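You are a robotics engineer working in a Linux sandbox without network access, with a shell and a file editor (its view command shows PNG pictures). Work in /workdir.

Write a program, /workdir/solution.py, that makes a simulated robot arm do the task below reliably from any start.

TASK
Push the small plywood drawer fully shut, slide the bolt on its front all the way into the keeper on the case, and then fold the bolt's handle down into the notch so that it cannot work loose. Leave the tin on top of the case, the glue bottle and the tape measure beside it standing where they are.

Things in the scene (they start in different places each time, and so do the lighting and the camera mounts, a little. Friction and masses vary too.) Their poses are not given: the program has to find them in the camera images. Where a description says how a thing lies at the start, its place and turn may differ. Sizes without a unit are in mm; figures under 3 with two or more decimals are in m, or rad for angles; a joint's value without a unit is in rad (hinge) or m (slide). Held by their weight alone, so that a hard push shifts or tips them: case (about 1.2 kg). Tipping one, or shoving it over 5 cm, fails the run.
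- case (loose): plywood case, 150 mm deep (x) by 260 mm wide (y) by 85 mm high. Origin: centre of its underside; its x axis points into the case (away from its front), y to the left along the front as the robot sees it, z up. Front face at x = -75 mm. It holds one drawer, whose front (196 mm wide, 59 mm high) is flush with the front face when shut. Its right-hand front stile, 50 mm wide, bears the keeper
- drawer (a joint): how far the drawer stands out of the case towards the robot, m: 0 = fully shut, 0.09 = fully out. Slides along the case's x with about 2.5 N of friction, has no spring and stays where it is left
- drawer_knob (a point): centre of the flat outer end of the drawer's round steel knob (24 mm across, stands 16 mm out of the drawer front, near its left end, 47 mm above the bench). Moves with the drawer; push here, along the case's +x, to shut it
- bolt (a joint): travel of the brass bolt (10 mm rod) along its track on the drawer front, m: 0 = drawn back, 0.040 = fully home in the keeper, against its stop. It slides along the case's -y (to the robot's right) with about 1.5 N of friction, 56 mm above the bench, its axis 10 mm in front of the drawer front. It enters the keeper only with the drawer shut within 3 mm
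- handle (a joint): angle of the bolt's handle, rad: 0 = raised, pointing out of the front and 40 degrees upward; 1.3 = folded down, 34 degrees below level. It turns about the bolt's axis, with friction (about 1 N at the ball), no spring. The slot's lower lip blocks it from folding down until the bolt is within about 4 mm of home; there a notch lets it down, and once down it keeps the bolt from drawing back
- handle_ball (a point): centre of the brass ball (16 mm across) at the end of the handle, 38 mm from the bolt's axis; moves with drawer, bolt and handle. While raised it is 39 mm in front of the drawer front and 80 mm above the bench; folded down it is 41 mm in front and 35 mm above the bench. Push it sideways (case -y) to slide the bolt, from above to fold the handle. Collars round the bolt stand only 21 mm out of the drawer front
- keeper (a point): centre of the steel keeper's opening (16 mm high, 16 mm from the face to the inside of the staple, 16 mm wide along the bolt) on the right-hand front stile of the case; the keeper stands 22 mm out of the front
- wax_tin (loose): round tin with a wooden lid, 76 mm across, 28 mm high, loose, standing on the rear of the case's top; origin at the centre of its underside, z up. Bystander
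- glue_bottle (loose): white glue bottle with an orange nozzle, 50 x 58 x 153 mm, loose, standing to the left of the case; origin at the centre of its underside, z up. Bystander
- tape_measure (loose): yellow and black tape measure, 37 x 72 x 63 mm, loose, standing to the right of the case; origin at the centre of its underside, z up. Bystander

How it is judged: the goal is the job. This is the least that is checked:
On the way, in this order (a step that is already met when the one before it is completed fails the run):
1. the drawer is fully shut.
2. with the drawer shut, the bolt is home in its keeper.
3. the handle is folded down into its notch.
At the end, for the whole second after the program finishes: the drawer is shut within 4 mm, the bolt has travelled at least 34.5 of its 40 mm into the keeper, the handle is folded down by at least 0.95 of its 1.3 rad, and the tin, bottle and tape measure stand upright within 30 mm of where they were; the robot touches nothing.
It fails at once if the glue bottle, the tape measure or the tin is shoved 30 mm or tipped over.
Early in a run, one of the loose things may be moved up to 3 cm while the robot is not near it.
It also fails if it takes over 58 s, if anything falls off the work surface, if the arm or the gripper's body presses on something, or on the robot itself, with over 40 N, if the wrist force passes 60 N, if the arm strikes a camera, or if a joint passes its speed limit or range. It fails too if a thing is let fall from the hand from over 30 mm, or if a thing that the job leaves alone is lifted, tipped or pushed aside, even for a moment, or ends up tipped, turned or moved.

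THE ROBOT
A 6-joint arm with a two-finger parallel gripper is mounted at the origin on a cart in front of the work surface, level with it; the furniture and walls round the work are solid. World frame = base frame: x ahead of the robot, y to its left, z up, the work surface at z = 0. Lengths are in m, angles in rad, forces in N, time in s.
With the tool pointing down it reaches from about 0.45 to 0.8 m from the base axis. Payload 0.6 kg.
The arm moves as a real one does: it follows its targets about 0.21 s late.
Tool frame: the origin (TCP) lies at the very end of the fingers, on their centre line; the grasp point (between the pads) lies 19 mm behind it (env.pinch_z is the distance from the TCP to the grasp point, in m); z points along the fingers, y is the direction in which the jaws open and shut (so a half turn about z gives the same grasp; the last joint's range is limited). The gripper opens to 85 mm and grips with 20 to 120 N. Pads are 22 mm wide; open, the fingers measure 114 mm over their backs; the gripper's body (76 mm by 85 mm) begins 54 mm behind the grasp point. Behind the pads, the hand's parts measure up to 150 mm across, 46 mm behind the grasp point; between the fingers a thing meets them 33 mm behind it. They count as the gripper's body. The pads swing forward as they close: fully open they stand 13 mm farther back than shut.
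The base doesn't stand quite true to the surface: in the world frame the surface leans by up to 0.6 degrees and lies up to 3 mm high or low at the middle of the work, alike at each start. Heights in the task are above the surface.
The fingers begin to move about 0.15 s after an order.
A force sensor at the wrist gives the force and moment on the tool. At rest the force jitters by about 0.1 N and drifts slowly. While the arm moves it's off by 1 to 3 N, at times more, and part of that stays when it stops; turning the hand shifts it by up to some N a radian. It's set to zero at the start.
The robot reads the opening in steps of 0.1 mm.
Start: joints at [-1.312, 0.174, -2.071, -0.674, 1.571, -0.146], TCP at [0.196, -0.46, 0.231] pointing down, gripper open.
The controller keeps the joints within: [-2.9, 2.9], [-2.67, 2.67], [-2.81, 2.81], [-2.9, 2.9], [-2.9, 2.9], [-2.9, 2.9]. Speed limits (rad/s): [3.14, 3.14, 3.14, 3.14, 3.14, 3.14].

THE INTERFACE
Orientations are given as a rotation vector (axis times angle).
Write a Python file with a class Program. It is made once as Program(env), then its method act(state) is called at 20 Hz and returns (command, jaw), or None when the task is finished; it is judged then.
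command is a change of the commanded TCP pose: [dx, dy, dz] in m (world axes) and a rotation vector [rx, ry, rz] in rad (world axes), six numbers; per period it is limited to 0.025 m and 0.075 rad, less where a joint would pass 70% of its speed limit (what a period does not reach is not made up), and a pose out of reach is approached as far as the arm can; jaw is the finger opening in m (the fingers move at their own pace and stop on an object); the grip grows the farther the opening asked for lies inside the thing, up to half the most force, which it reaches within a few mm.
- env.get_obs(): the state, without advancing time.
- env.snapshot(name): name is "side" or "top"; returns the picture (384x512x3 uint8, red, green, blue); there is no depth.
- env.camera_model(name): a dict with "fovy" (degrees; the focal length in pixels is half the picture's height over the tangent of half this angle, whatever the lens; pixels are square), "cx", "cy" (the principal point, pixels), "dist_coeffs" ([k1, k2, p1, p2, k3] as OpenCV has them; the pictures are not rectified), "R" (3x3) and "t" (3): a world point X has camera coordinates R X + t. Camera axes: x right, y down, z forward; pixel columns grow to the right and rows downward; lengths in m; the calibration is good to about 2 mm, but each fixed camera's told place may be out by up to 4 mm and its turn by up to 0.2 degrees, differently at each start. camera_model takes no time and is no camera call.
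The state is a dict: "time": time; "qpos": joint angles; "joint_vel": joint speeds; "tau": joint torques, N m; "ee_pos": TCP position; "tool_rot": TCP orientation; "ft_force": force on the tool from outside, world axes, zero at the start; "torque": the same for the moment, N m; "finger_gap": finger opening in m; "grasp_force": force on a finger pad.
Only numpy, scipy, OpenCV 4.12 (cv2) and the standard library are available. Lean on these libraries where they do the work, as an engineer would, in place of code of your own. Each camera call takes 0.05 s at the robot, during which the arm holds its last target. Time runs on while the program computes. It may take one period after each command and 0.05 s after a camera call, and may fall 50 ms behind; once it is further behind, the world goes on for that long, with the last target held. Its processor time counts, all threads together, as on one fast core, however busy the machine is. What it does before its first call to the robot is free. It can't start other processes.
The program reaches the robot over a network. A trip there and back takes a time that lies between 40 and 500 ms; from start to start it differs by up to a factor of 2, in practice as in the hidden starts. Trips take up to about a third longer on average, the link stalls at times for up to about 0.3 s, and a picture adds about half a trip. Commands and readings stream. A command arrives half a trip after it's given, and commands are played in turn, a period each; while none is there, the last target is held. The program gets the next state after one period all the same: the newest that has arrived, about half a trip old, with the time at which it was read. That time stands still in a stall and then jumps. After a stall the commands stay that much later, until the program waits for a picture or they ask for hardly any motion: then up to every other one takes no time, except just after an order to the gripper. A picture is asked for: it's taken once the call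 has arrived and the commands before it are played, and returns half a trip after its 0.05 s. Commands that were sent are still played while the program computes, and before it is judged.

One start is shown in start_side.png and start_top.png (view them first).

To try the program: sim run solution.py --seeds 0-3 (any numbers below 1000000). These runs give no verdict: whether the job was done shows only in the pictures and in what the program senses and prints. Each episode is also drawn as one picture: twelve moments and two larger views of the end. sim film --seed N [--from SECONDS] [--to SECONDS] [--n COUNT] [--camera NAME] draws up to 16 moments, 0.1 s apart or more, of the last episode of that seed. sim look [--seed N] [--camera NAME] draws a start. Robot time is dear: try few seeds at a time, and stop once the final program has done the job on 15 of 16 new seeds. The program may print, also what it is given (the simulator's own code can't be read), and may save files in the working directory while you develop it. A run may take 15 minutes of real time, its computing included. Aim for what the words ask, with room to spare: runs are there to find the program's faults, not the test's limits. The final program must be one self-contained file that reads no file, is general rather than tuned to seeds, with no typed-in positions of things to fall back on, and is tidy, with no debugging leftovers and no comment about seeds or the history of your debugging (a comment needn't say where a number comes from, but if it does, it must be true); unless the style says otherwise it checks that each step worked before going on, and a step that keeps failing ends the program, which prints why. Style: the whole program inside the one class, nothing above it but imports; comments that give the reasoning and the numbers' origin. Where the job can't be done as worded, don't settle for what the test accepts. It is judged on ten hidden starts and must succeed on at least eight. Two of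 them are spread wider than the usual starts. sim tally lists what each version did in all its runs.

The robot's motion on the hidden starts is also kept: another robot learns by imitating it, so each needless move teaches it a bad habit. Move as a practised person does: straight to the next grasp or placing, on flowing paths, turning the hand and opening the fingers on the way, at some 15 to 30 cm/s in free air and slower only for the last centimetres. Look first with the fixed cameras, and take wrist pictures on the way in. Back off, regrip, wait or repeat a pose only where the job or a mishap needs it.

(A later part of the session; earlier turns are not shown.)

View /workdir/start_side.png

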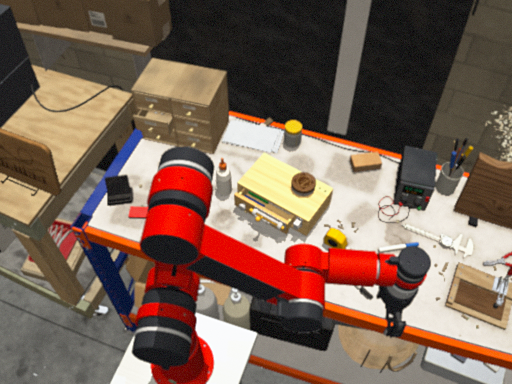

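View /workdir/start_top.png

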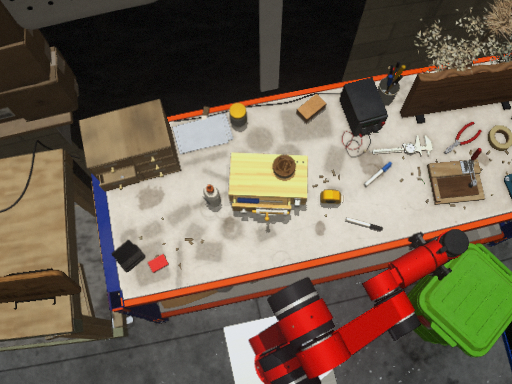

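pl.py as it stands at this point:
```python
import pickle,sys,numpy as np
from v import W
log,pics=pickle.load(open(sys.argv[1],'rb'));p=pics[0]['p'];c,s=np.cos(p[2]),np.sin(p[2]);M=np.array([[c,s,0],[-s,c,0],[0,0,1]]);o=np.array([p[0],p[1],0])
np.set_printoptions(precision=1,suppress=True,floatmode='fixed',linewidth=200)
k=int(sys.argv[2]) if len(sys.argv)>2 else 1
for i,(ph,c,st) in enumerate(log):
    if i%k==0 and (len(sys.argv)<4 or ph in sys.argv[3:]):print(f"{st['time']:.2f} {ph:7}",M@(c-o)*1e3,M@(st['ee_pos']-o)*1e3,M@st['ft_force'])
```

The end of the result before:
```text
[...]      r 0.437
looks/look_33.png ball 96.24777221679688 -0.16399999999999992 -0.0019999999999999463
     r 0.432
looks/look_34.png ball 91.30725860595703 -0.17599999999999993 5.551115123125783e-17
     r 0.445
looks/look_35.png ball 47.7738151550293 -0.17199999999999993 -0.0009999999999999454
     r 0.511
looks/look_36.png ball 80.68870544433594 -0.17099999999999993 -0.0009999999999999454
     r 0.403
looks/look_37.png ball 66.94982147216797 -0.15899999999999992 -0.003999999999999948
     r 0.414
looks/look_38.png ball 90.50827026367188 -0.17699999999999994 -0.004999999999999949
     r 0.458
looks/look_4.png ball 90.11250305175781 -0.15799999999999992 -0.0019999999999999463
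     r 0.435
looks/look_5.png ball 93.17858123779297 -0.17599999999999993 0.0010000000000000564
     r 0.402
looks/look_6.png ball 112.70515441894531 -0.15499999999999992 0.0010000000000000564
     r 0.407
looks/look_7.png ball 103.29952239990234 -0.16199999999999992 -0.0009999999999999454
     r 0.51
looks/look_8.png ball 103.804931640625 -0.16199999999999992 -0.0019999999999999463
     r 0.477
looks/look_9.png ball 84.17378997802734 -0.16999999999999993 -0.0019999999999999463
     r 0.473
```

```bash
cd /workdir; sed '/^    def run(s):/,$d' x1.py > x2.py; cat >> x2.py <<'E'
    def run(s):
        s.pos=np.array([.196,-.46,.231]);s.R=Rot.from_rotvec(s.st['tool_rot']);s.jaw=0
        R=Rot.from_euler('x',np.pi)
        yield from s.move([np.array([.45,-.25,.2]),np.array([.43,0,.2]),np.array([.43,0,.04])],3.5,R)
        yield from s.wait(10)
        for k in range(100):
            yield s.step(s.pos-[.001,0,0])
            if k%4==0:print(s.pos.round(4),s.st['ee_pos'].round(4),s.st['qpos'].round(2),s.st['tau'].round(1),s.st['ft_force'].round(1))
            if np.linalg.norm(s.pos-s.st['ee_pos'])>.011:break
        yield from s.wait(5)
E
sim run x2.py --seeds 2
```

```text
seed 2: ran (10.39 s)
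  peaks (forces smoothed over 0.04 s; joint_speed as a share of its limit): {'wrist_N': 0.75, 'joint_speed': 0.24}
  printed:
    [0.429 0.    0.04 ] [4.31e-01 4.00e-04 4.08e-02] [-0.17  0.74 -2.5  -1.7   1.57 -0.17] [ -0.1 -22.3   2.2  -5.5  -0.2  -0.2] [-0.1  0.4 -0.2]
    [0.425 0.    0.04 ] [0.4303 0.0005 0.0406] [-0.17  0.75 -2.51 -1.7   1.57 -0.17] [ -1.3 -21.9   1.6  -5.6  -0.2  -0.2] [0.2 0.5 0. ]
    [0.421 0.    0.04 ] [4.27e-01 3.00e-04 4.04e-02] [-0.17  0.75 -2.52 -1.71  1.57 -0.17] [ -1.2 -21.9   1.8  -5.6  -0.2  -0.2] [ 0.   0.2 -0.1]
    [0.417 0.    0.04 ] [4.231e-01 2.000e-04 4.030e-02] [-0.17  0.75 -2.53 -1.73  1.57 -0.17] [ -1.2 -21.7   1.6  -5.6  -0.2  -0.2] [0.2 0.2 0.3]
    [0.413 0.    0.04 ] [4.191e-01 2.000e-04 4.030e-02] [-0.17  0.75 -2.55 -1.75  1.57 -0.17] [ -1.2 -21.6   1.4  -5.6  -0.2  -0.2] [ 0.4  0.6 -0.3]
    [0.409 0.    0.04 ] [4.151e-01 2.000e-04 4.030e-02] [-0.18  0.76 -2.56 -1.77  1.57 -0.18] [ -1.2 -21.4   1.1  -5.6  -0.2  -0.2] [-0.1  0.4 -0.5]
    [0.405 0.    0.04 ] [4.111e-01 2.000e-04 4.030e-02] [-0.18  0.76 -2.57 -1.78  1.57 -0.18] [ -1.2 -21.2   0.9  -5.6  -0.1  -0.2] [-0.   0.2 -0.5]
    [0.401 0.    0.04 ] [4.071e-01 2.000e-04 4.030e-02] [-0.18  0.76 -2.59 -1.8   1.57 -0.18] [ -1.2 -21.1   0.6  -5.6  -0.1  -0.2] [-0.4  0.6 -0.1]
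    [0.397 0.    0.04 ] [4.031e-01 2.000e-04 4.030e-02] [-0.18  0.77 -2.6  -1.82  1.57 -0.18] [ -1.2 -20.9   0.4  -5.6  -0.   -0.2] [-0.1  0.3 -0.1]
    [0.393 0.    0.04 ] [3.991e-01 1.000e-04 4.030e-02] [-0.18  0.77 -2.62 -1.84  1.57 -0.18] [ -1.2 -20.8   0.1  -5.6   0.1  -0.2] [ 0.1  0.3 -0.3]
    [0.389 0.    0.04 ] [3.951e-01 1.000e-04 4.030e-02] [-0.18  0.78 -2.63 -1.86  1.57 -0.19] [ -1.2 -20.6  -0.2  -5.6   0.1  -0.2] [-0.1  0.4 -0.2]
    [0.385 0.    0.04 ] [3.911e-01 1.000e-04 4.030e-02] [-0.19  0.79 -2.64 -1.88  1.57 -0.19] [ -1.2 -20.5  -0.5  -5.6   0.3  -0.2] [ 0.2  0.2 -0.3]
    [0.381 0.    0.04 ] [3.871e-01 2.000e-04 4.030e-02] [-0.19  0.79 -2.66 -1.9   1.57 -0.19] [ -1.2 -20.3  -0.7  -5.6   0.2  -0.2] [ 0.1  0.2 -0.3]
    [0.377 0.    0.04 ] [3.831e-01 2.000e-04 4.030e-02] [-0.19  0.8  -2.67 -1.92  1.57 -0.19] [ -1.2 -20.2  -1.   -5.6   0.2  -0.2] [-0.2 -0.  -0.5]
    [0.373 0.    0.04 ] [3.792e-01 2.000e-04 4.030e-02] [-0.19  0.81 -2.69 -1.95  1.57 -0.19] [ -1.2 -20.   -1.4  -5.6   0.2  -0.2] [ 0.7  0.5 -0. ]
    [0.369 0.    0.04 ] [3.752e-01 2.000e-04 4.030e-02] [-0.19  0.82 -2.7  -1.97  1.57 -0.2 ] [ -1.2 -19.9  -1.7  -5.6   0.2  -0.2] [ 0.2  0.3 -0.1]
    [0.365 0.    0.04 ] [3.712e-01 2.000e-04 4.030e-02] [-0.2   0.83 -2.72 -2.    1.57 -0.2 ] [ -1.2 -19.8  -2.   -5.6   0.2  -0.2] [-0.   0.5 -0.1]
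    [0.361 0.    0.04 ] [3.672e-01 2.000e-04 4.030e-02] [-0.2   0.84 -2.73 -2.02  1.57 -0.2 ] [ -1.2 -19.7  -2.4  -5.6   0.2  -0.2] [ 0.1  0.3 -0.3]
    [0.357 0.    0.04 ] [3.632e-01 2.000e-04 4.030e-02] [-0.2   0.85 -2.75 -2.05  1.57 -0.2 ] [ -1.2 -19.6  -2.7  -5.6   0.2  -0.2] [0.1 0.1 0. ]
    [0.353 0.    0.04 ] [3.592e-01 2.000e-04 4.030e-02] [-0.2   0.87 -2.76 -2.08  1.57 -0.2 ] [ -1.2 -19.5  -3.1  -5.6   0.2  -0.2] [-0.2  0.4 -0.1]
    [0.349 0.    0.04 ] [3.552e-01 2.000e-04 4.030e-02] [-0.21  0.88 -2.77 -2.11  1.57 -0.21] [ -1.2 -19.4  -3.5  -5.6   0.2  -0.2] [0.1 0.2 0.1]
    [0.345 0.    0.04 ] [3.512e-01 2.000e-04 4.030e-02] [-0.21  0.9  -2.79 -2.14  1.57 -0.21] [ -1.2 -19.3  -3.9  -5.6   0.2  -0.2] [-0.1  0.3 -0.2]
    [0.341 0.    0.04 ] [3.472e-01 2.000e-04 4.020e-02] [-0.21  0.92 -2.8  -2.17  1.57 -0.21] [ -1.  -20.7  -3.7  -5.3   0.2  -0.2] [ 0.1  0.2 -0.2]
    [0.337 0.    0.04 ] [3.455e-01 3.000e-04 3.980e-02] [-0.21  0.93 -2.81 -2.19  1.57 -0.21] [ -1.1 -19.8  -4.2  -5.5   0.1  -0.2] [ 0.   0.2 -0.4]
    data/x_1799221788762.pkl
seed 2 drawn, picture: /workdir/pics/film_6_2.png
1 run
```

```bash
cd /workdir; cat > solution.py <<'E'
import cv2
import numpy as np
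from scipy.interpolate import BPoly
from scipy.optimize import least_squares
from scipy.spatial.transform import Rotation


class Program:
    """Shuts the drawer, slides the bolt home and folds its handle, all with the shut fingertips.

    The case slides on the bench at little more than the drawer's own friction, so pushing until
    the force rises would shove it away. Each push therefore feels for the first touch, goes on by
    the travel the camera measured, and is checked in a picture. The cameras are good to 1 mm
    within a picture but may be 1 cm out in the world; the touches take that error out.

    Points are in the case's frame (x into the case, y to the left, z up) unless called world.
    """

    # From the task's description.
    PERIOD = 0.05
    START = (0.196, -0.46, 0.231)       # the controller's first target, tool pointing down
    HALF_DEPTH, HALF_WIDTH, HEIGHT = 0.075, 0.130, 0.085
    KNOB_X = -0.091                     # 16 mm before the front face, drawer shut
    AXIS_X, AXIS_Z = -0.085, 0.056      # the bolt's axis, drawer shut
    HANDLE, BALL_R = 0.038, 0.008
    RAISED, FOLDED = 0.70, -0.60        # the handle's slope: 40 degrees up, 34 degrees down
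    BALL_X, BALL_Z = -0.114, 0.080      # handle raised, drawer shut
    BOLT_TRAVEL = 0.040
    PAD_HALF = 0.011

    # Measured in the cameras' pictures and by touch.
    KNOB_Y = 0.080
    BALL_Y = -0.003                     # bolt drawn back
    FINGER = 0.010                      # centre line to a shut finger's back, 10 mm above its tip

    FAST, NEAR, PUSH, FEEL, CREEP = 0.28, 0.15, 0.06, 0.03, 0.008   # speeds, m/s
    ACCELERATION = 0.6
    GAP = 0.013                         # feeling starts this far off: more than the cameras' error
    OVERRUN = 0.002                     # covers the errors of the touch and the measured travel
    TRIES = 3

    class Failure(Exception):
        """A step cannot be completed; the message says why."""

    def __init__(self, env):
        self.env = env
        self.state = None
        self.target = np.array(self.START)  # commanded TCP position, world
        self.attitude = None                # commanded tool orientation
        self.speed = 0.0                    # commanded speed along the path
        self.seen = None                    # the case's x, y and yaw as the top camera has them
        self.correction = np.zeros(3)       # what must be added to that to get the true pose
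        self.steps = self.job()

    def act(self, state):
        self.state = state
        try:
            return next(self.steps), 0.0
        except StopIteration:
            return None

    # ---------------------------------------------------------------- the job

    def job(self):
        yaw = Rotation.from_rotvec(self.state["tool_rot"]).as_euler("xyz")[2]
        self.attitude = self.pointing_down(yaw)
        try:
            opening, travel = self.survey()
            yield from self.swing_over(opening)
            for _ in range(self.TRIES):
                if opening is not None:
                    yield from self.shut_drawer(opening)
                if travel is not None:
                    yield from self.slide_bolt(travel)
                trouble = yield from self.fold_handle()
                if trouble is None:
                    print("Drawer shut, bolt home, handle folded.")
                    break
                print(f"Looking again: {trouble}.")
                opening, travel = yield from self.take_stock()
            else:
                raise self.Failure(trouble)
        except self.Failure as failure:
            print(f"Giving up: {failure}.")
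        yield from self.withdraw()

    def survey(self):
        """First look, with the arm out of the way: the drawer's opening and the bolt's travel."""
        top, side = self.picture("top"), self.picture("side")
        self.locate(top)
        # The cameras' errors are independent, so a mean is better than either. The side camera
        # looks aslant and counts for less, and not at all if the arm hides the case from it.
        pose, agreement = self.fit_outline(side, self.seen)
        if agreement > 0.5:
            self.correction[:2] = 0.4 * (pose - self.seen)[:2]
        ball = self.find_ball(top)
        if ball is None:
            raise self.Failure("the handle's ball is not to be seen")
        return ball

    def swing_over(self, opening):
        """Swing round the base to just above the knob, and look whether the case has been moved."""
        above = self.world([self.KNOB_X - self.PAD_HALF - opening - 0.022, self.KNOB_Y, 0.11])
        # A straight line would pass too near the base; the arc's tangents meet at `bow`.
        ends = np.array([self.target[:2], above[:2]])
        radii = np.linalg.norm(ends, axis=1)
        between = (ends / radii[:, None]).mean(axis=0)
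        bow = np.append(between / (between @ between) * 0.95 * radii.mean(), 0.22)
        yield from self.glide([bow, above], self.FAST)
        self.locate(self.picture("top"))

    def shut_drawer(self, opening):
        shut = self.KNOB_X - self.PAD_HALF
        # The tips cover the knob's middle (47 mm up). Sinking as they push, they drag the case
        # down on to the bench, which helps it to stay; rising, they would lighten it.
        start = np.array([shut - opening - self.GAP, self.KNOB_Y, 0.043])
        slope = 0.07
        yield from self.glide(self.world([start - [0.009, 0, 0], start]), self.NEAR, self.FEEL)
        yield from self.push(np.array([1.0, 0, 0]), opening, slope)
        for _ in range(self.TRIES):
            top = self.picture("top")
            self.locate(top)
            ball = self.find_ball(top)
            # Where the hand hides the ball, the finger on the knob tells where the drawer is.
            opening = ball[0] if ball is not None else shut - self.local(self.state["ee_pos"])[0]
            if opening < 0.002:     # the bolt needs 3 mm or less
                return
            yield from self.push_on(np.array([1.0, 0, -slope]) * opening)
        raise self.Failure(f"the drawer stays {1000 * opening:.0f} mm open")

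    def slide_bolt(self, travel):
        drawn = self.BALL_Y + self.BALL_R + self.FINGER
        # 10 mm below the ball's centre, the tips are above and in front of the collars.
        start = np.array([self.BALL_X, drawn - travel + self.GAP, self.BALL_Z - 0.010])
        slope = 0.03
        here = self.local(self.target)
        back = [self.BALL_X - 0.008, max(here[1], start[1] + 0.015), here[2]]
        path = self.world([back, start + [0, 0.015, 0], start])
        yield from self.glide(path, self.NEAR, self.FEEL)
        yield from self.push(np.array([0, -1.0, 0]), self.BOLT_TRAVEL - travel, slope)
        for _ in range(self.TRIES):
            # The hand hides the ball, but the case shows whether it moved instead of the bolt.
            self.locate(self.picture("top"))
            short = self.local(self.state["ee_pos"])[1] - (drawn - self.BOLT_TRAVEL)
            if short < 0.002:       # the notch takes the handle within 4 mm
                return
            yield from self.push_on(np.array([0, -1.0, -slope]) * short)
        raise self.Failure(f"the bolt stays {1000 * short:.0f} mm short of home")

    def fold_handle(self):
        """Press the ball down its arc. Returns None if it reached the notch's end, else why not."""
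        top, bottom = (self.AXIS_Z + self.BALL_R + self.HANDLE * np.sin(slope)
                       for slope in (self.RAISED, self.FOLDED))
        z = top + 0.006
        start, here = self.on_ball(z), self.local(self.target)
        path = [here + [0, 0.006, 0.012], [here[0], here[1] + 0.002, z + 0.010],
                start + [0, 0, 0.010], start]
        yield from self.glide(self.world(path), self.NEAR / 2, 0.018)
        rest = []
        while True:
            height, force = self.state["ee_pos"][2], self.state["ft_force"][2]
            if len(rest) < 6:
                rest.append(force)
            if force - np.median(rest) > 4.0:       # the handle itself takes about 1 N
                break
            if height < bottom - 0.007:
                return "the fingers missed the ball"
            # Force is felt some 0.35 s late, so go slowly wherever something hard may come:
            # at first the slot's lip, should the bolt not be home, and last the notch's end.
            speed = 0.018 if height > top - 0.007 else 0.04
            self.speed = min(speed, max(self.CREEP, 4 * (z - bottom - 0.002)))
            z = max(z - self.speed * self.PERIOD, bottom - 0.009)
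            yield self.command(self.world(self.on_ball(z)))
        # Take back at once what was commanded beyond the stop.
        yield self.command(self.world(self.on_ball(height + 0.002)))
        if height > bottom + 0.006:
            return f"the handle stopped {1000 * (height - bottom):.0f} mm above the notch's end"
        return None

    def on_ball(self, z):
        """Where the fingertips ride on the ball when they are at height z."""
        sine = (z - self.AXIS_Z - self.BALL_R) / self.HANDLE
        slope = np.arcsin(np.clip(sine, np.sin(self.FOLDED), np.sin(self.RAISED)))
        # The ball rolls under the tips; going with it spares the case most of the pads' drag.
        rolled = 0.6 * self.BALL_R * (slope - (self.RAISED + self.FOLDED) / 2)
        x = self.AXIS_X - self.HANDLE * np.cos(slope) + rolled
        return np.array([x, self.BALL_Y - self.BOLT_TRAVEL, z])

    def take_stock(self):
        """After a mishap, uncover the ball. Returns opening and travel, each None if it is done."""
        here = self.local(self.target)
        aside = [self.BALL_X - 0.03, self.KNOB_Y, 0.11]
        yield from self.glide(self.world([[here[0], here[1], 0.14], aside]), self.NEAR)
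        yield from self.settle()
        top = self.picture("top")
        self.locate(top)
        ball = self.find_ball(top)
        if ball is None:
            raise self.Failure("the handle's ball is not to be seen")
        opening, travel = ball
        # A bolt past half way is in the keeper, so the drawer is shut.
        is_shut = opening < 0.002 or travel > self.BOLT_TRAVEL / 2
        return None if is_shut else opening, travel

    def withdraw(self):
        """Lift the fingers clear of the handle and the case."""
        if self.seen is not None and self.target[2] < 0.1:
            x, y, z = self.local(self.target)
            self.speed = 0.0
            yield from self.glide(self.world([[x - 0.004, y, z + 0.04], [x - 0.03, y, 0.12]]),
                                  self.NEAR)

    # ---------------------------------------------------------------- pushing

    def push(self, direction, travel, slope):
        """Feel for the touch expected GAP ahead, then push `travel` beyond it, sinking by `slope`."""
        origin, ahead = self.target.copy(), self.world(direction) - self.world(np.zeros(3))
        places, forces = [], []
        touch, sent = None, 0.0
        while True:
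            place = (self.state["ee_pos"] - origin) @ ahead
            if -0.002 < place < 2 * self.GAP + 0.003 and place not in places:
                places.append(place)
                forces.append(-self.state["ft_force"] @ ahead)
                touch = self.find_touch(places, forces)
            # Without a touch the cameras' estimate has to do.
            left = (self.GAP if touch is None else touch) + travel + self.OVERRUN - sent
            if left < 1e-4:
                break
            limit = self.FEEL if touch is None else self.PUSH
            self.speed = min(limit, self.speed + 0.01, 0.012 + 5 * left)
            sent += min(self.speed * self.PERIOD, left)
            yield self.command(origin + sent * (ahead - [0, 0, slope]))
        if touch is not None:
            self.correction += (touch - self.GAP) * ahead
        yield from self.settle()

    @staticmethod
    def find_touch(places, forces):
        """The place where the force steps up most clearly, or None. The sensor's offset cancels."""
        best, touch = 0.0, None
        for k in range(3, len(forces) - 2):
            step = np.median(forces[k:]) - np.median(forces[:k])
            clarity = (np.mean(forces[k:]) - np.mean(forces[:k])) * np.sqrt(k * (len(forces) - k))
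            if step > 0.7 and clarity > best:       # half the bolt's friction, twice the noise
                best, touch = clarity, (places[k - 1] + places[k]) / 2
        return touch

    def push_on(self, shortfall):
        """Make up what a push fell short by."""
        way = shortfall * (1 + self.OVERRUN / 2 / np.linalg.norm(shortfall))
        yield from self.glide([self.world(self.local(self.target) + way)], self.FEEL)
        yield from self.settle()

    # ---------------------------------------------------------------- moving

    @staticmethod
    def pointing_down(yaw):
        return Rotation.from_euler("xz", [np.pi, yaw])

    def command(self, target, attitude=None):
        """The change that takes the commanded pose to the one given."""
        attitude = self.attitude if attitude is None else attitude
        change = np.r_[target - self.target, (attitude * self.attitude.inv()).as_rotvec()]
        self.target, self.attitude = target, attitude
        return change

    def glide(self, points, speed, end_speed=0.0):
        """Follow the Bezier curve of these world points, squaring the hand to the case."""
        curve = BPoly(np.vstack([self.target, points])[:, None], [0, 1])
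        knots = np.linspace(0, 1, 200)
        lengths = np.r_[0, np.cumsum(np.linalg.norm(np.diff(curve(knots), axis=0), axis=1))]
        first = self.attitude
        turn = (self.pointing_down(self.seen[2]) * first.inv()).as_rotvec()
        gain = self.ACCELERATION * self.PERIOD
        done = 0.0
        while done < lengths[-1]:
            # The speed from which steps of `gain` come down to end_speed in the way that is left.
            braking = np.sqrt((end_speed + gain / 2) ** 2
                              + 2 * self.ACCELERATION * (lengths[-1] - done)) - gain / 2
            self.speed = min(speed, self.speed + gain, max(braking, self.CREEP))
            done = min(done + self.speed * self.PERIOD, lengths[-1])
            yield self.command(curve(np.interp(done, lengths, knots)),
                               Rotation.from_rotvec(turn * done / lengths[-1]) * first)
        self.speed = end_speed

    def settle(self):
        """Let the arm all but catch up; it covers the rest while a picture is being asked for."""
        self.speed = 0.0
        for _ in range(30):
            if np.linalg.norm(self.state["ee_pos"] - self.target) < 0.003:
                return
            yield np.zeros(6)
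        raise self.Failure("the arm does not reach its target")

    # ---------------------------------------------------------------- frames

    @staticmethod
    def place(pose, points):
        """Points of a frame that lies on the bench at pose (x, y, yaw), in the world."""
        turn = Rotation.from_euler("z", pose[2]).as_matrix()
        return np.asarray(points) @ turn.T + [pose[0], pose[1], 0]

    def world(self, points):
        return self.place(self.seen + self.correction, points)

    def local(self, point):
        return Rotation.from_euler("z", -self.seen[2]).apply(point - self.world(np.zeros(3)))

    # ---------------------------------------------------------------- seeing

    def picture(self, camera):
        view = self.env.snapshot(camera).astype(np.float32), self.env.camera_model(camera)
        self.state = self.env.get_obs()
        return view

    @staticmethod
    def colours(view, points):
        """The picture's colours at a 2-D array of world points."""
        image, model = view
        focal = image.shape[0] / 2 / np.tan(np.radians(model["fovy"]) / 2)
        matrix = np.array([[focal, 0, model["cx"]], [0, focal, model["cy"]], [0, 0, 1]])
        pixels = cv2.projectPoints(points.reshape(-1, 3), cv2.Rodrigues(np.array(model["R"]))[0],
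                                   np.array(model["t"]), matrix, np.array(model["dist_coeffs"]))[0]
        pixels = pixels.reshape(*points.shape[:2], 2).astype(np.float32)
        return cv2.remap(image, pixels, None, cv2.INTER_CUBIC)

    @staticmethod
    def yellowness(colours):
        """About 90 on the plywood and 150 on brass; near 0 on the bench, the steel and the arm."""
        return colours[..., :2].min(axis=-1) - colours[..., 2]

    @staticmethod
    def grid(xs, ys, z):
        return np.stack(np.broadcast_arrays(xs[:, None], ys[None, :], z), axis=-1)

    def locate(self, view):
        """Find the case in a top picture: anywhere in reach at first, then near where it was."""
        if self.seen is None:
            rough = self.search(view, (0.625, 0.0, 0.0), (0.2, 0.35, np.radians(60)))
        else:
            rough = self.search(view, self.seen, (0.04, 0.04, np.radians(16)))
        pose, agreement = self.fit_outline(view, rough)
        if agreement < 0.4:
            raise self.Failure("the case is not to be seen")
        self.seen = pose

    def search(self, view, middle, spread):
        """The pose, within `spread` of `middle`, at which the case's outline has yellow inside and
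        none outside. The front is left out of the latter, since the drawer is yellow too."""
        cell, band, margin = 0.004, 0.016, 0.172
        xs, ys = (middle[i] + np.arange(-spread[i] - margin, spread[i] + margin, cell)
                  for i in (0, 1))
        # Clipped so that the far yellower tape measure counts for no more than wood.
        yellow = self.yellowness(self.colours(view, self.grid(xs, ys, self.HEIGHT))).clip(0, 110)
        half = round(margin / cell)
        offsets = np.arange(-half, half + 1) * cell
        best, pose = -np.inf, None
        for yaw in middle[2] + np.arange(-spread[2], spread[2] + 0.01, np.radians(4)):
            x, y, _ = np.moveaxis(self.place((0, 0, -yaw), self.grid(offsets, offsets, 0.0)), -1, 0)
            beyond = np.maximum(abs(x) - self.HALF_DEPTH, abs(y) - self.HALF_WIDTH)
            inside = (beyond < 0) & (beyond > -band)
            outside = (beyond > 0) & (beyond < band) & (x > -self.HALF_DEPTH)
            kernel = (inside / inside.sum() - outside / outside.sum()).astype(np.float32)
            _, score, _, (j, i) = cv2.minMaxLoc(cv2.matchTemplate(yellow, kernel, cv2.TM_CCORR))
            if score > best:
                best, pose = score, np.array([xs[i + half], ys[j + half], yaw])
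        return pose

    def fit_outline(self, view, pose):
        """Fit the edges of the case's top. Returns the pose and the share of the outline found."""
        rim, normals = [], []
        for sign in (-1, 1):
            for y in np.linspace(-0.12, 0.12, 31):
                rim.append((sign * self.HALF_DEPTH, y, self.HEIGHT))
                normals.append((sign, 0, 0))
            for x in np.linspace(-0.065, 0.065, 21):
                rim.append((x, sign * self.HALF_WIDTH, self.HEIGHT))
                normals.append((0, sign, 0))
        rim, normals = np.array(rim), np.array(normals)

        def misfit(pose, edges, found):
            outward = self.place((0, 0, pose[2]), normals[found])
            return ((edges - self.place(pose, rim[found])) * outward).sum(axis=1)

        for reach in (0.013, 0.007, 0.006):
            across = np.arange(-reach, reach + 1e-4, 0.0005)
            points = self.place(pose, rim[:, None] + across[None, :, None] * normals[:, None])
            strips = cv2.GaussianBlur(self.colours(view, points), (0, 0), sigmaX=2, sigmaY=0.6)
            change = np.linalg.norm(np.gradient(strips, axis=1), axis=2)
            # Going outward, the first change stronger than the grain is the top's edge; later
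            # ones are the foot of a side or a shadow. Strips that start off the wood are hidden.
            inner = change[:, 1:-1]
            peaks = (inner > change[:, :-2]) & (inner >= change[:, 2:]) & (inner > 2.5)
            found = peaks.any(axis=1) & (self.yellowness(strips[:, 0]) > 40)
            if found.sum() < 20:
                return pose, 0.0
            edges = points[found, peaks[found].argmax(axis=1) + 1]
            pose = least_squares(misfit, pose, loss="cauchy", f_scale=0.001, x_scale=[1, 1, 8],
                                 ftol=1e-4, args=(edges, found)).x
        return pose, (abs(misfit(pose, edges, found)) < 0.002).sum() / len(rim)

    def find_ball(self, view):
        """The drawer's opening and the bolt's travel as the raised ball shows them, or None."""
        xs = self.BALL_X + np.arange(-0.110, 0.024, 0.001)
        ys = self.BALL_Y + np.arange(-0.060, 0.022, 0.001)
        points = self.place(self.seen, self.grid(xs, ys, self.BALL_Z))
        yellow = self.yellowness(self.colours(view, points))
        # A yellow disc with none round it, except behind, where the handle's rod is (in mm).
        x, y = np.mgrid[-15:16, -15:16]
        radius = np.hypot(x, y)
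        disc, ring = radius < 7, (radius > 10) & (radius < 15) & (x < 6)
        kernel = (disc / disc.sum() - ring / ring.sum()).astype(np.float32)
        _, score, _, (j, i) = cv2.minMaxLoc(cv2.matchTemplate(yellow, kernel, cv2.TM_CCORR))
        if score < 35:      # an uncovered ball scores 45 to 115
            return None
        return self.BALL_X - xs[i + 15], self.BALL_Y - ys[j + 15]
E
cat > wrap.txt <<'E'

import pickle,time as _t
Base=Program
class Program(Base):
    def __init__(s,env):
        super().__init__(env);s.log=[];s.pics=[];s.ph='';s.ev=[];s.name='data/d_%d.pkl'%int(_t.time()*1e6)
    def act(s,st):
        c=super().act(st)
        s.log.append((s.ph,s.target.copy(),st,None if s.seen is None else s.seen+s.correction))
        if c is None: pickle.dump((s.log,s.pics,s.ev),open(s.name,'wb'));print(s.name)
        return c
    def picture(s,c):
        v=super().picture(c);s.pics.append((s.ph,c,v[0].astype(np.uint8),v[1]));return v
    def fit_outline(s,v,p):
        r=super().fit_outline(v,p);print(f"  {s.state['time']:.2f} {s.ph} fit",(r[0]*1e3).round(1),round(r[1],2),'corr',(s.correction*1e3).round(1)[:2],'tcp',None if s.seen is None else (Rotation.from_euler('z',-r[0][2]).apply(s.state['ee_pos']-s.place(r[0]+s.correction,np.zeros(3)))*1e3).round(1));return r
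    def find_ball(s,v):
        r=super().find_ball(v);print('     ball',None if r is None else (np.array(r)*1e3).round(1));return r
    def push(s,*a):
        c=s.correction.copy();yield from super().push(*a);print('     touch err',round(1e3*(s.correction-c)@(s.world(a[0])-s.world(np.zeros(3))),1))
    def swing_over(s,*a): s.ph='swing';return super().swing_over(*a)
    def shut_drawer(s,*a): s.ph='drawer';return super().shut_drawer(*a)
    def slide_bolt(s,*a): s.ph='bolt';return super().slide_bolt(*a)
    def fold_handle(s):
        s.ph='fold';r=yield from super().fold_handle();print('     fold stop',(s.local(s.state['ee_pos'])*1e3).round(1),s.state['time']);return r
    def withdraw(s):
        s.ph='away';yield from super().withdraw();s.ph='peek'
        yield from s.glide([s.world([-.16,.1,.2])],.28);yield from s.settle();s.picture('side');v=s.picture('top');s.locate(v);s.find_ball(v)
E
cat > pl.py <<'E'
import pickle,sys,numpy as np
log,pics,_=pickle.load(open(sys.argv[1],'rb'))
np.set_printoptions(precision=1,suppress=True,floatmode='fixed',linewidth=200)
k=int(sys.argv[2])
for i,(ph,t,st,p) in enumerate(log):
    if i%k==0 and ph in sys.argv[3:]:
        c,s=np.cos(p[2]),np.sin(p[2]);M=np.array([[c,s,0],[-s,c,0],[0,0,1]]);o=np.array([p[0],p[1],0])
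        print(f"{st['time']:.2f} {ph:6}",M@(t-o)*1e3,M@(st['ee_pos']-o)*1e3,M@st['ft_force'])
E
python3 - <<'E'
import pickle,time,glob,cv2,numpy as np
from solution import Program
m=pickle.load(open('data/s2.pkl','rb'))[0]['top_m']
for f in sorted(glob.glob('looks/*.png'))[:36]:
    P=Program(None);v=(cv2.imread(f)[...,::-1].astype(np.float32),m);t=time.process_time();P.locate(v);t1=time.process_time();P.locate(v);t2=time.process_time();b=P.find_ball(v);print(P.seen.round(3),np.round(b,3),round(t1-t,3),round(t2-t1,3),round(time.process_time()-t2,3))
E
cat solution.py wrap.txt > dev.py; sim run dev.py --seeds 1;  python3 pl.py $(ls -t data/d_*|head -1) 1 drawer bolt fold away
```

```text
[0.566 0.063 0.29 ] [ 0.042 -0.002] 0.066 0.018 0.003
[ 0.597  0.047 -0.135] [ 0.046 -0.002] 0.058 0.018 0.003
[ 0.61  -0.083 -0.148] [ 0.063 -0.002] 0.065 0.02 0.003
[ 0.603 -0.07  -0.063] [0.047 0.003] 0.063 0.024 0.004
[ 0.665 -0.095  0.389] [0.048 0.004] 0.074 0.022 0.004
[ 0.585 -0.004 -0.318] [0.04  0.003] 0.071 0.02 0.004
[ 0.602 -0.051  0.141] [0.059 0.003] 0.066 0.019 0.003
[ 0.628 -0.013  0.174] [ 0.06  -0.004] 0.067 0.019 0.003
[ 0.575  0.056 -0.093] [0.054 0.004] 0.062 0.02 0.003
[ 0.593 -0.034  0.066] [0.065 0.003] 0.068 0.02 0.003
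[ 0.585 -0.058 -0.408] [ 0.055 -0.   ] 0.066 0.018 0.003
[ 0.594 -0.091 -0.552] [0.048 0.001] 0.061 0.018 0.003
[ 0.633 -0.063 -0.077] [ 0.037 -0.003] 0.069 0.022 0.003
[ 0.671 -0.101  0.339] [ 0.05  -0.003] 0.068 0.022 0.004
[ 0.66  -0.078  0.297] [0.053 0.001] 0.074 0.024 0.004
[ 0.59  -0.002 -0.344] [ 0.043 -0.   ] 0.068 0.02 0.003
[ 0.63  -0.032  0.257] [ 0.062 -0.003] 0.061 0.019 0.004
[ 0.558 -0.062 -0.119] [0.054 0.003] 0.071 0.023 0.003
[ 0.596 -0.155 -0.275] [ 0.045 -0.005] 0.073 0.021 0.003
[0.565 0.156 0.738] [0.039 0.001] 0.067 0.024 0.004
[ 0.575  0.022 -0.539] [ 0.064 -0.001] 0.065 0.02 0.004
[ 0.623 -0.164 -0.17 ] [ 0.055 -0.002] 0.076 0.023 0.004
[ 0.667 -0.105 -0.2  ] [ 0.066 -0.004] 0.07 0.022 0.003
[ 0.611 -0.147  0.105] [ 0.059 -0.   ] 0.06 0.018 0.003
[ 0.597 -0.15   0.239] [ 0.049 -0.001] 0.062 0.021 0.003
[ 0.608 -0.089 -0.16 ] [ 0.062 -0.003] 0.072 0.02 0.003
[0.678 0.05  0.069] [ 0.058 -0.002] 0.06 0.02 0.004
[ 0.592 -0.003  0.303] [ 0.057 -0.002] 0.066 0.02 0.003
[ 0.562 -0.156 -0.1  ] [0.045 0.001] 0.064 0.019 0.003
[ 0.632 -0.129 -0.044] [0.063 0.002] 0.066 0.025 0.004
[ 0.613 -0.036  0.386] [ 0.044 -0.001] 0.067 0.022 0.004
[ 0.596 -0.013  0.284] [ 0.062 -0.004] 0.072 0.021 0.003
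[ 0.558 -0.143 -0.018] [ 0.041 -0.003] 0.072 0.023 0.004
[ 0.657 -0.078 -0.179] [ 0.047 -0.003] 0.068 0.023 0.003
[ 0.609 -0.021 -0.241] [ 0.048 -0.001] 0.064 0.021 0.003
[ 0.627 -0.062 -0.177] [ 0.056 -0.001] 0.064 0.021 0.004
seed 1: ran (13.18 s, 0.09 s of it while the program computed)
  peaks (forces smoothed over 0.04 s; joint_speed as a share of its limit): {'wrist_N': 4.8, 'joint_speed': 0.18}
  printed:
      0.29  fit [639.7 -25.5 -87.8] 0.94 corr [0. 0.] tcp None
      0.29  fit [640.3 -36.3 -78.4] 0.84 corr [0. 0.] tcp [-411.1 -451.6  223.1]
         ball [37. -0.]
      3.35 swing fit [639.6 -25.6 -86.6] 0.85 corr [ 0.2 -4.3] tcp [-159.    75.3  112.3]
         touch err 2.2
      5.82 drawer fit [639.7 -25.5 -86.1] 0.85 corr [ 2.4 -4.5] tcp [-100.4   80.2   39.4]
         ball [-0. -0.]
         touch err -1.9
      8.28 bolt fit [639.5 -27.6 -65. ] 0.85 corr [ 2.5 -2.6] tcp [-113.6  -21.6   69.2]
      8.80 bolt fit [638.9 -29.5 -43. ] 0.84 corr [ 2.5 -2.6] tcp [-114.1  -21.8   68.6]
      9.32 bolt fit [638.3 -31.4 -23.5] 0.83 corr [ 2.5 -2.6] tcp [-114.5  -21.9   68.2]
    Giving up: the bolt stays 3 mm short of home.
      11.85 peek fit [638.3 -33.2   2.2] 0.75 corr [ 2.5 -2.6] tcp [-157.   105.7  199.9]
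         ball [-0. 36.]
    data/d_1799222016204442.pkl
seed 1 drawn, picture: /workdir/pics/film_7_1.png
1 run
3.18 drawer [-160.8   80.3  108.5] [-156.3   59.4  117.4] [ 0.2  1.4 -0.5]
3.40 drawer [-160.8   80.2  105.5] [-159.4   77.2  111.6] [ 0.3  1.1 -0.2]
3.45 drawer [-160.7   80.2  101.0] [-159.6   78.3  111.3] [ 0.1  1.3 -0.0]
3.50 drawer [-160.7   80.2   95.0] [-159.7   79.0  111.1] [ 0.2  1.2 -0.3]
3.55 drawer [-160.5   80.2   87.5] [-159.6   79.4  110.9] [ 0.3  1.3 -0.2]
3.60 drawer [-160.3   80.1   80.0] [-159.5   79.7  110.3] [ 0.4  1.1 -0.2]
3.65 drawer [-159.9   80.1   72.5] [-159.3   79.9  108.8] [ 0.4  1.1 -0.2]
3.70 drawer [-159.3   80.1   65.0] [-159.2   80.0  106.0] [ 0.2  0.8 -0.1]
3.75 drawer [-158.4   80.1   57.6] [-159.2   80.1  101.9] [1.1 1.3 0.3]
3.80 drawer [-157.1   80.0   51.0] [-159.2   80.2   96.5] [0.8 1.0 0.3]
3.85 drawer [-155.5   80.0   46.1] [-159.1   80.2   90.4] [ 0.5  1.4 -0.5]
3.90 drawer [-153.2   80.0   43.3] [-158.9   80.2   83.7] [-0.5  1.1 -0.3]
3.95 drawer [-152.0   80.0   43.0] [-158.5   80.2   76.6] [-0.7  0.7 -1.5]
4.00 drawer [-150.5   80.0   42.9] [-158.2   80.2   69.4] [ 0.0  1.2 -0.5]
4.05 drawer [-149.0   80.0   42.8] [-158.2   80.2   62.0] [ 0.1  1.7 -0.4]
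4.10 drawer [-147.5   80.0   42.7] [-157.6   80.2   55.6] [-0.2  1.1 -1.0]
4.15 drawer [-146.0   80.0   42.6] [-156.4   80.3   50.7] [ 0.5  0.8 -0.6]
4.20 drawer [-144.5   80.0   42.5] [-155.1   80.4   47.3] [ 0.0  0.8 -0.8]
4.25 drawer [-143.0   80.0   42.4] [-153.4   80.5   45.5] [ 0.1  0.6 -0.9]
4.30 drawer [-141.5   80.0   42.3] [-151.4   80.5   44.7] [ 0.4  1.2 -0.4]
4.35 drawer [-140.0   80.0   42.2] [-149.5   80.5   44.3] [ 0.2  1.0 -0.1]
4.40 drawer [-138.5   80.0   42.1] [-147.5   80.5   44.3] [0.0 1.2 0.3]
4.45 drawer [-137.0   80.0   41.9] [-145.9   80.4   44.1] [0.1 0.9 0.0]
4.50 drawer [-135.5   80.0   41.8] [-144.5   80.4   43.7] [0.2 1.1 0.0]
4.55 drawer [-134.0   80.0   41.7] [-143.2   80.4   43.4] [ 0.6  1.1 -0.1]
4.60 drawer [-132.5   80.0   41.6] [-141.7   80.3   43.1] [ 0.5  0.9 -0.0]
4.65 drawer [-131.0   80.0   41.5] [-140.2   80.3   42.9] [ 0.5  0.7 -0.0]
4.70 drawer [-129.5   80.0   41.4] [-138.8   80.3   42.7] [ 0.3  0.7 -0.5]
4.75 drawer [-128.0   80.0   41.3] [-137.4   80.3   42.5] [ 0.3  1.2 -0.1]
4.80 drawer [-126.5   80.0   41.2] [-136.3   80.3   42.2] [-3.6  1.0  3.5]
4.85 drawer [-124.5   80.0   41.1] [-134.9   80.3   42.0] [-2.5  1.0  2.6]
4.90 drawer [-122.0   80.0   40.9] [-133.2   80.3   42.0] [-2.8  0.9  2.7]
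4.95 drawer [-119.0   80.0   40.7] [-131.6   80.3   42.0] [-2.9  0.5  2.7]
5.00 drawer [-116.0   80.0   40.5] [-130.0   80.3   41.9] [-2.8  0.6  2.7]
5.05 drawer [-113.0   80.0   40.3] [-128.6   80.3   41.6] [-3.2  0.9  2.5]
5.10 drawer [-110.0   80.0   40.1] [-126.9   80.3   41.4] [-3.0  1.2  2.5]
5.15 drawer [-107.0   80.0   39.8] [-124.9   80.3   41.2] [-3.0  0.9  3.0]
5.20 drawer [-104.1   80.0   39.6] [-122.5   80.3   41.1] [-3.2  1.1  2.8]
5.25 drawer [-101.9   80.0   39.5] [-119.8   80.3   40.9] [-3.1  1.3  2.1]
5.30 drawer [-100.3   80.0   39.4] [-117.0   80.3   40.7] [-3.1  0.7  2.9]
5.35 drawer [-99.1  80.0  39.3] [-114.2   80.3   40.5] [-3.1  0.5  2.8]
5.40 drawer [-98.2  80.0  39.2] [-111.3   80.3   40.3] [-3.1  0.6  2.4]
5.45 drawer [-97.8  80.0  39.2] [-108.4   80.3   40.1] [-2.6  0.9  2.4]
5.50 drawer [-100.0   80.0   39.2] [-108.0   80.2   40.0] [-2.6  0.7  2.5]
5.55 drawer [-100.0   80.0   39.2] [-105.8   80.2   39.8] [-2.1  1.0  2.6]
5.60 drawer [-100.0   80.0   39.2] [-104.0   80.2   39.7] [-2.6  1.3  2.1]
5.65 bolt   [-101.6   79.9   39.3] [-102.6   80.2   39.6] [-2.3  1.0  1.9]
5.87 bolt   [-104.5   79.4   39.7] [-100.1   80.2   39.4] [-2.3  0.8  2.2]
5.92 bolt   [-108.2   77.6   41.2] [-100.1   80.2   39.4] [-4.0  0.5  3.4]
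5.97 bolt   [-111.7   73.7   44.2] [-100.0   80.3   39.4] [-3.8  0.9  3.1]
6.02 bolt   [-114.0   68.1   48.5] [-100.0   80.3   39.4] [-3.1  0.9  2.7]
6.07 bolt   [-115.0   62.1   52.9] [-100.1   80.2   39.4] [0.7 1.2 0.1]
6.12 bolt   [-115.4   55.9   57.1] [-101.7   79.7   39.3] [ 0.7  1.4 -0.4]
6.17 bolt   [-115.3   49.6   61.2] [-104.5   78.8   39.6] [ 0.6  1.4 -0.8]
6.22 bolt   [-115.0   43.1   64.9] [-107.5   76.8   41.1] [-0.1  2.2 -0.2]
6.27 bolt   [-114.5   37.2   67.7] [-109.9   73.4   43.8] [-0.2  1.7 -0.4]
6.32 bolt   [-114.2   32.4   69.3] [-111.3   69.0   47.7] [-0.4  1.4 -1.0]
6.37 bolt   [-114.0   28.9   70.0] [-112.0   63.9   52.0] [-0.3  1.5 -0.7]
6.42 bolt   [-114.0   28.0   70.0] [-112.6   58.3   56.0] [0.2 1.7 0.3]
6.47 bolt   [-114.0   26.5   70.0] [-113.0   52.4   59.8] [ 0.1  1.0 -0.6]
6.52 bolt   [-114.0   25.0   69.9] [-112.9   46.5   63.2] [0.1 0.5 0.0]
6.57 bolt   [-114.0   23.5   69.9] [-112.7   41.1   66.0] [-0.1  1.1  0.3]
6.62 bolt   [-114.0   22.0   69.8] [-112.7   36.5   67.9] [ 0.2  0.7 -0.2]
6.67 bolt   [-114.0   20.5   69.8] [-112.9   33.2   68.9] [0.1 0.4 0.4]
6.72 bolt   [-114.0   19.0   69.7] [-113.2   30.7   69.3] [-0.2  0.2  0.2]
6.77 bolt   [-114.0   17.5   69.7] [-113.4   28.6   69.5] [ 0.2  0.7 -0.0]
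6.82 bolt   [-114.0   16.0   69.6] [-113.6   26.8   69.6] [ 0.3  1.2 -0.8]
6.87 bolt   [-114.0   14.5   69.6] [-113.6   25.1   69.7] [ 0.5  1.4 -0.3]
6.92 bolt   [-114.0   13.0   69.5] [-113.7   23.5   69.7] [-0.2  1.3 -0.4]
6.97 bolt   [-114.0   11.5   69.5] [-113.7   22.0   69.7] [0.0 1.3 0.2]
7.02 bolt   [-114.0   10.0   69.5] [-113.8   20.4   69.6] [ 0.4  1.0 -0.2]
7.07 bolt   [-114.0    8.5   69.4] [-113.9   18.9   69.6] [ 0.5  0.9 -0.3]
7.12 bolt   [-114.0    7.0   69.4] [-114.0   17.3   69.5] [-0.2  1.5 -0.0]
7.17 bolt   [-114.0    5.5   69.3] [-114.0   16.4   69.5] [-0.1  2.9 -0.3]
7.22 bolt   [-114.0    3.5   69.3] [-113.9   15.2   69.5] [-0.1  3.4 -0.4]
7.27 bolt   [-114.0    1.0   69.2] [-113.9   13.5   69.5] [-0.2  2.5 -0.2]
7.32 bolt   [-114.0   -2.0   69.1] [-113.9   12.0   69.5] [-0.7  2.7  0.2]
7.37 bolt   [-114.0   -5.0   69.0] [-113.9   10.4   69.5] [-1.0  2.9  0.5]
7.42 bolt   [-114.0   -8.0   68.9] [-113.8    8.7   69.5] [-0.9  2.9  0.3]
7.47 bolt   [-114.0  -11.0   68.8] [-113.8    6.8   69.4] [-0.9  3.0  0.9]
7.52 bolt   [-114.0  -14.0   68.7] [-113.8    4.7   69.4] [-1.6  3.3  0.9]
7.57 bolt   [-114.0  -17.0   68.7] [-113.8    2.3   69.4] [-2.0  3.1  0.8]
7.62 bolt   [-114.0  -19.6   68.6] [-113.7   -0.4   69.4] [-2.3  3.2  0.8]
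7.67 bolt   [-114.0  -21.6   68.5] [-113.7   -3.2   69.4] [-2.3  2.5  1.4]
7.72 bolt   [-114.0  -23.1   68.5] [-113.6   -6.2   69.4] [-2.0  3.2  1.5]
7.77 bolt   [-114.0  -24.2   68.4] [-113.6   -9.1   69.4] [-2.0  2.8  1.8]
7.82 bolt   [-114.0  -25.0   68.4] [-113.5  -12.2   69.5] [-2.1  3.0  1.6]
7.87 bolt   [-114.0  -26.9   68.4] [-113.4  -16.9   69.5] [-2.2  2.8  0.8]
7.92 bolt   [-114.0  -26.9   68.4] [-113.3  -19.4   69.5] [-2.1  2.4  1.0]
7.97 bolt   [-114.0  -26.9   68.4] [-113.3  -21.3   69.5] [-1.2  4.5  1.3]
8.02 bolt   [-114.0  -26.9   68.4] [-112.9  -22.9   69.6] [-0.2  3.6  0.9]
8.07 bolt   [-114.0  -26.9   68.4] [-112.9  -24.3   69.5] [0.0 3.6 0.5]
8.12 bolt   [-114.5  -23.9   68.4] [-113.3  -20.7   69.5] [0.4 3.7 1.1]
8.33 bolt   [-114.5  -25.4   68.3] [-113.7  -21.7   69.1] [0.4 3.7 0.9]
8.38 bolt   [-114.5  -26.8   68.3] [-113.7  -21.8   69.0] [0.4 3.7 1.0]
8.43 bolt   [-114.5  -26.8   68.3] [-113.8  -21.9   68.9] [0.5 3.9 0.8]
8.48 bolt   [-114.5  -26.8   68.3] [-113.8  -22.0   68.9] [0.5 4.1 0.7]
8.53 bolt   [-114.5  -26.8   68.3] [-113.9  -22.6   68.9] [0.1 4.1 0.9]
8.58 bolt   [-114.5  -26.8   68.3] [-113.9  -23.6   68.8] [0.4 4.1 0.7]
8.63 bolt   [-114.5  -23.8   68.2] [-114.0  -20.2   68.7] [0.3 3.7 0.9]
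8.85 bolt   [-114.5  -25.3   68.2] [-114.1  -21.9   68.6] [0.5 3.7 0.8]
8.90 bolt   [-114.5  -26.6   68.2] [-114.1  -21.9   68.6] [0.3 3.8 0.9]
8.95 bolt   [-114.5  -26.6   68.2] [-114.1  -22.0   68.6] [0.3 3.8 0.8]
9.00 bolt   [-114.5  -26.6   68.2] [-114.1  -22.1   68.6] [0.2 4.0 0.9]
9.05 bolt   [-114.5  -26.6   68.2] [-114.2  -22.6   68.5] [0.6 4.1 0.7]
9.10 bolt   [-114.5  -26.6   68.2] [-114.3  -23.5   68.5] [0.4 3.6 0.8]
9.15 bolt   [-114.5  -24.0   68.1] [-114.2  -20.5   68.4] [0.6 3.5 1.1]
9.37 bolt   [-114.5  -25.5   68.1] [-114.4  -22.0   68.2] [0.3 3.6 0.8]
9.42 bolt   [-114.5  -26.6   68.0] [-114.4  -22.1   68.2] [0.0 3.8 0.7]
9.47 bolt   [-114.5  -26.6   68.0] [-114.4  -22.1   68.2] [-0.0  3.8  0.7]
9.52 bolt   [-114.5  -26.6   68.0] [-114.4  -22.3   68.2] [-0.2  4.0  0.9]
9.57 bolt   [-114.5  -26.6   68.0] [-114.4  -22.8   68.2] [-0.0  4.1  1.0]
9.62 away   [-114.6  -26.6   69.5] [-114.3  -23.7   68.2] [-0.1  3.8  0.8]
9.67 away   [-115.0  -26.6   72.5] [-114.2  -24.7   68.3] [0.4 3.3 0.4]
9.72 away   [-115.7  -26.6   76.9] [-114.1  -25.4   68.3] [0.4 3.4 0.5]
9.77 away   [-116.9  -26.6   82.8] [-114.1  -25.8   68.3] [0.3 3.6 0.7]
9.82 away   [-119.0  -26.6   90.0] [-114.2  -26.0   68.2] [0.6 3.6 0.8]
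9.87 away   [-121.9  -26.6   97.0] [-114.5  -26.1   68.3] [ 2.0  3.5 -0.9]
9.92 away   [-125.5  -26.6  103.5] [-115.2  -26.3   69.4] [ 0.4  2.9 -1.7]
9.97 away   [-130.1  -26.6  109.4] [-115.5  -27.1   72.2] [ 0.1  0.9 -1.7]
10.02 away   [-134.9  -26.6  114.0] [-115.8  -27.5   76.7] [ 0.7  1.2 -1.0]
10.07 away   [-139.0  -26.6  117.0] [-116.8  -27.5   82.2] [ 1.2  1.2 -0.6]
10.12 away   [-142.2  -26.6  118.9] [-118.4  -27.5   88.2] [0.9 0.7 0.1]
10.17 away   [-144.1  -26.6  119.8] [-120.7  -27.6   94.5] [0.5 1.3 0.5]
10.22 away   [-144.5  -26.6  120.0] [-123.7  -27.6  100.7] [0.9 0.4 0.7]
```

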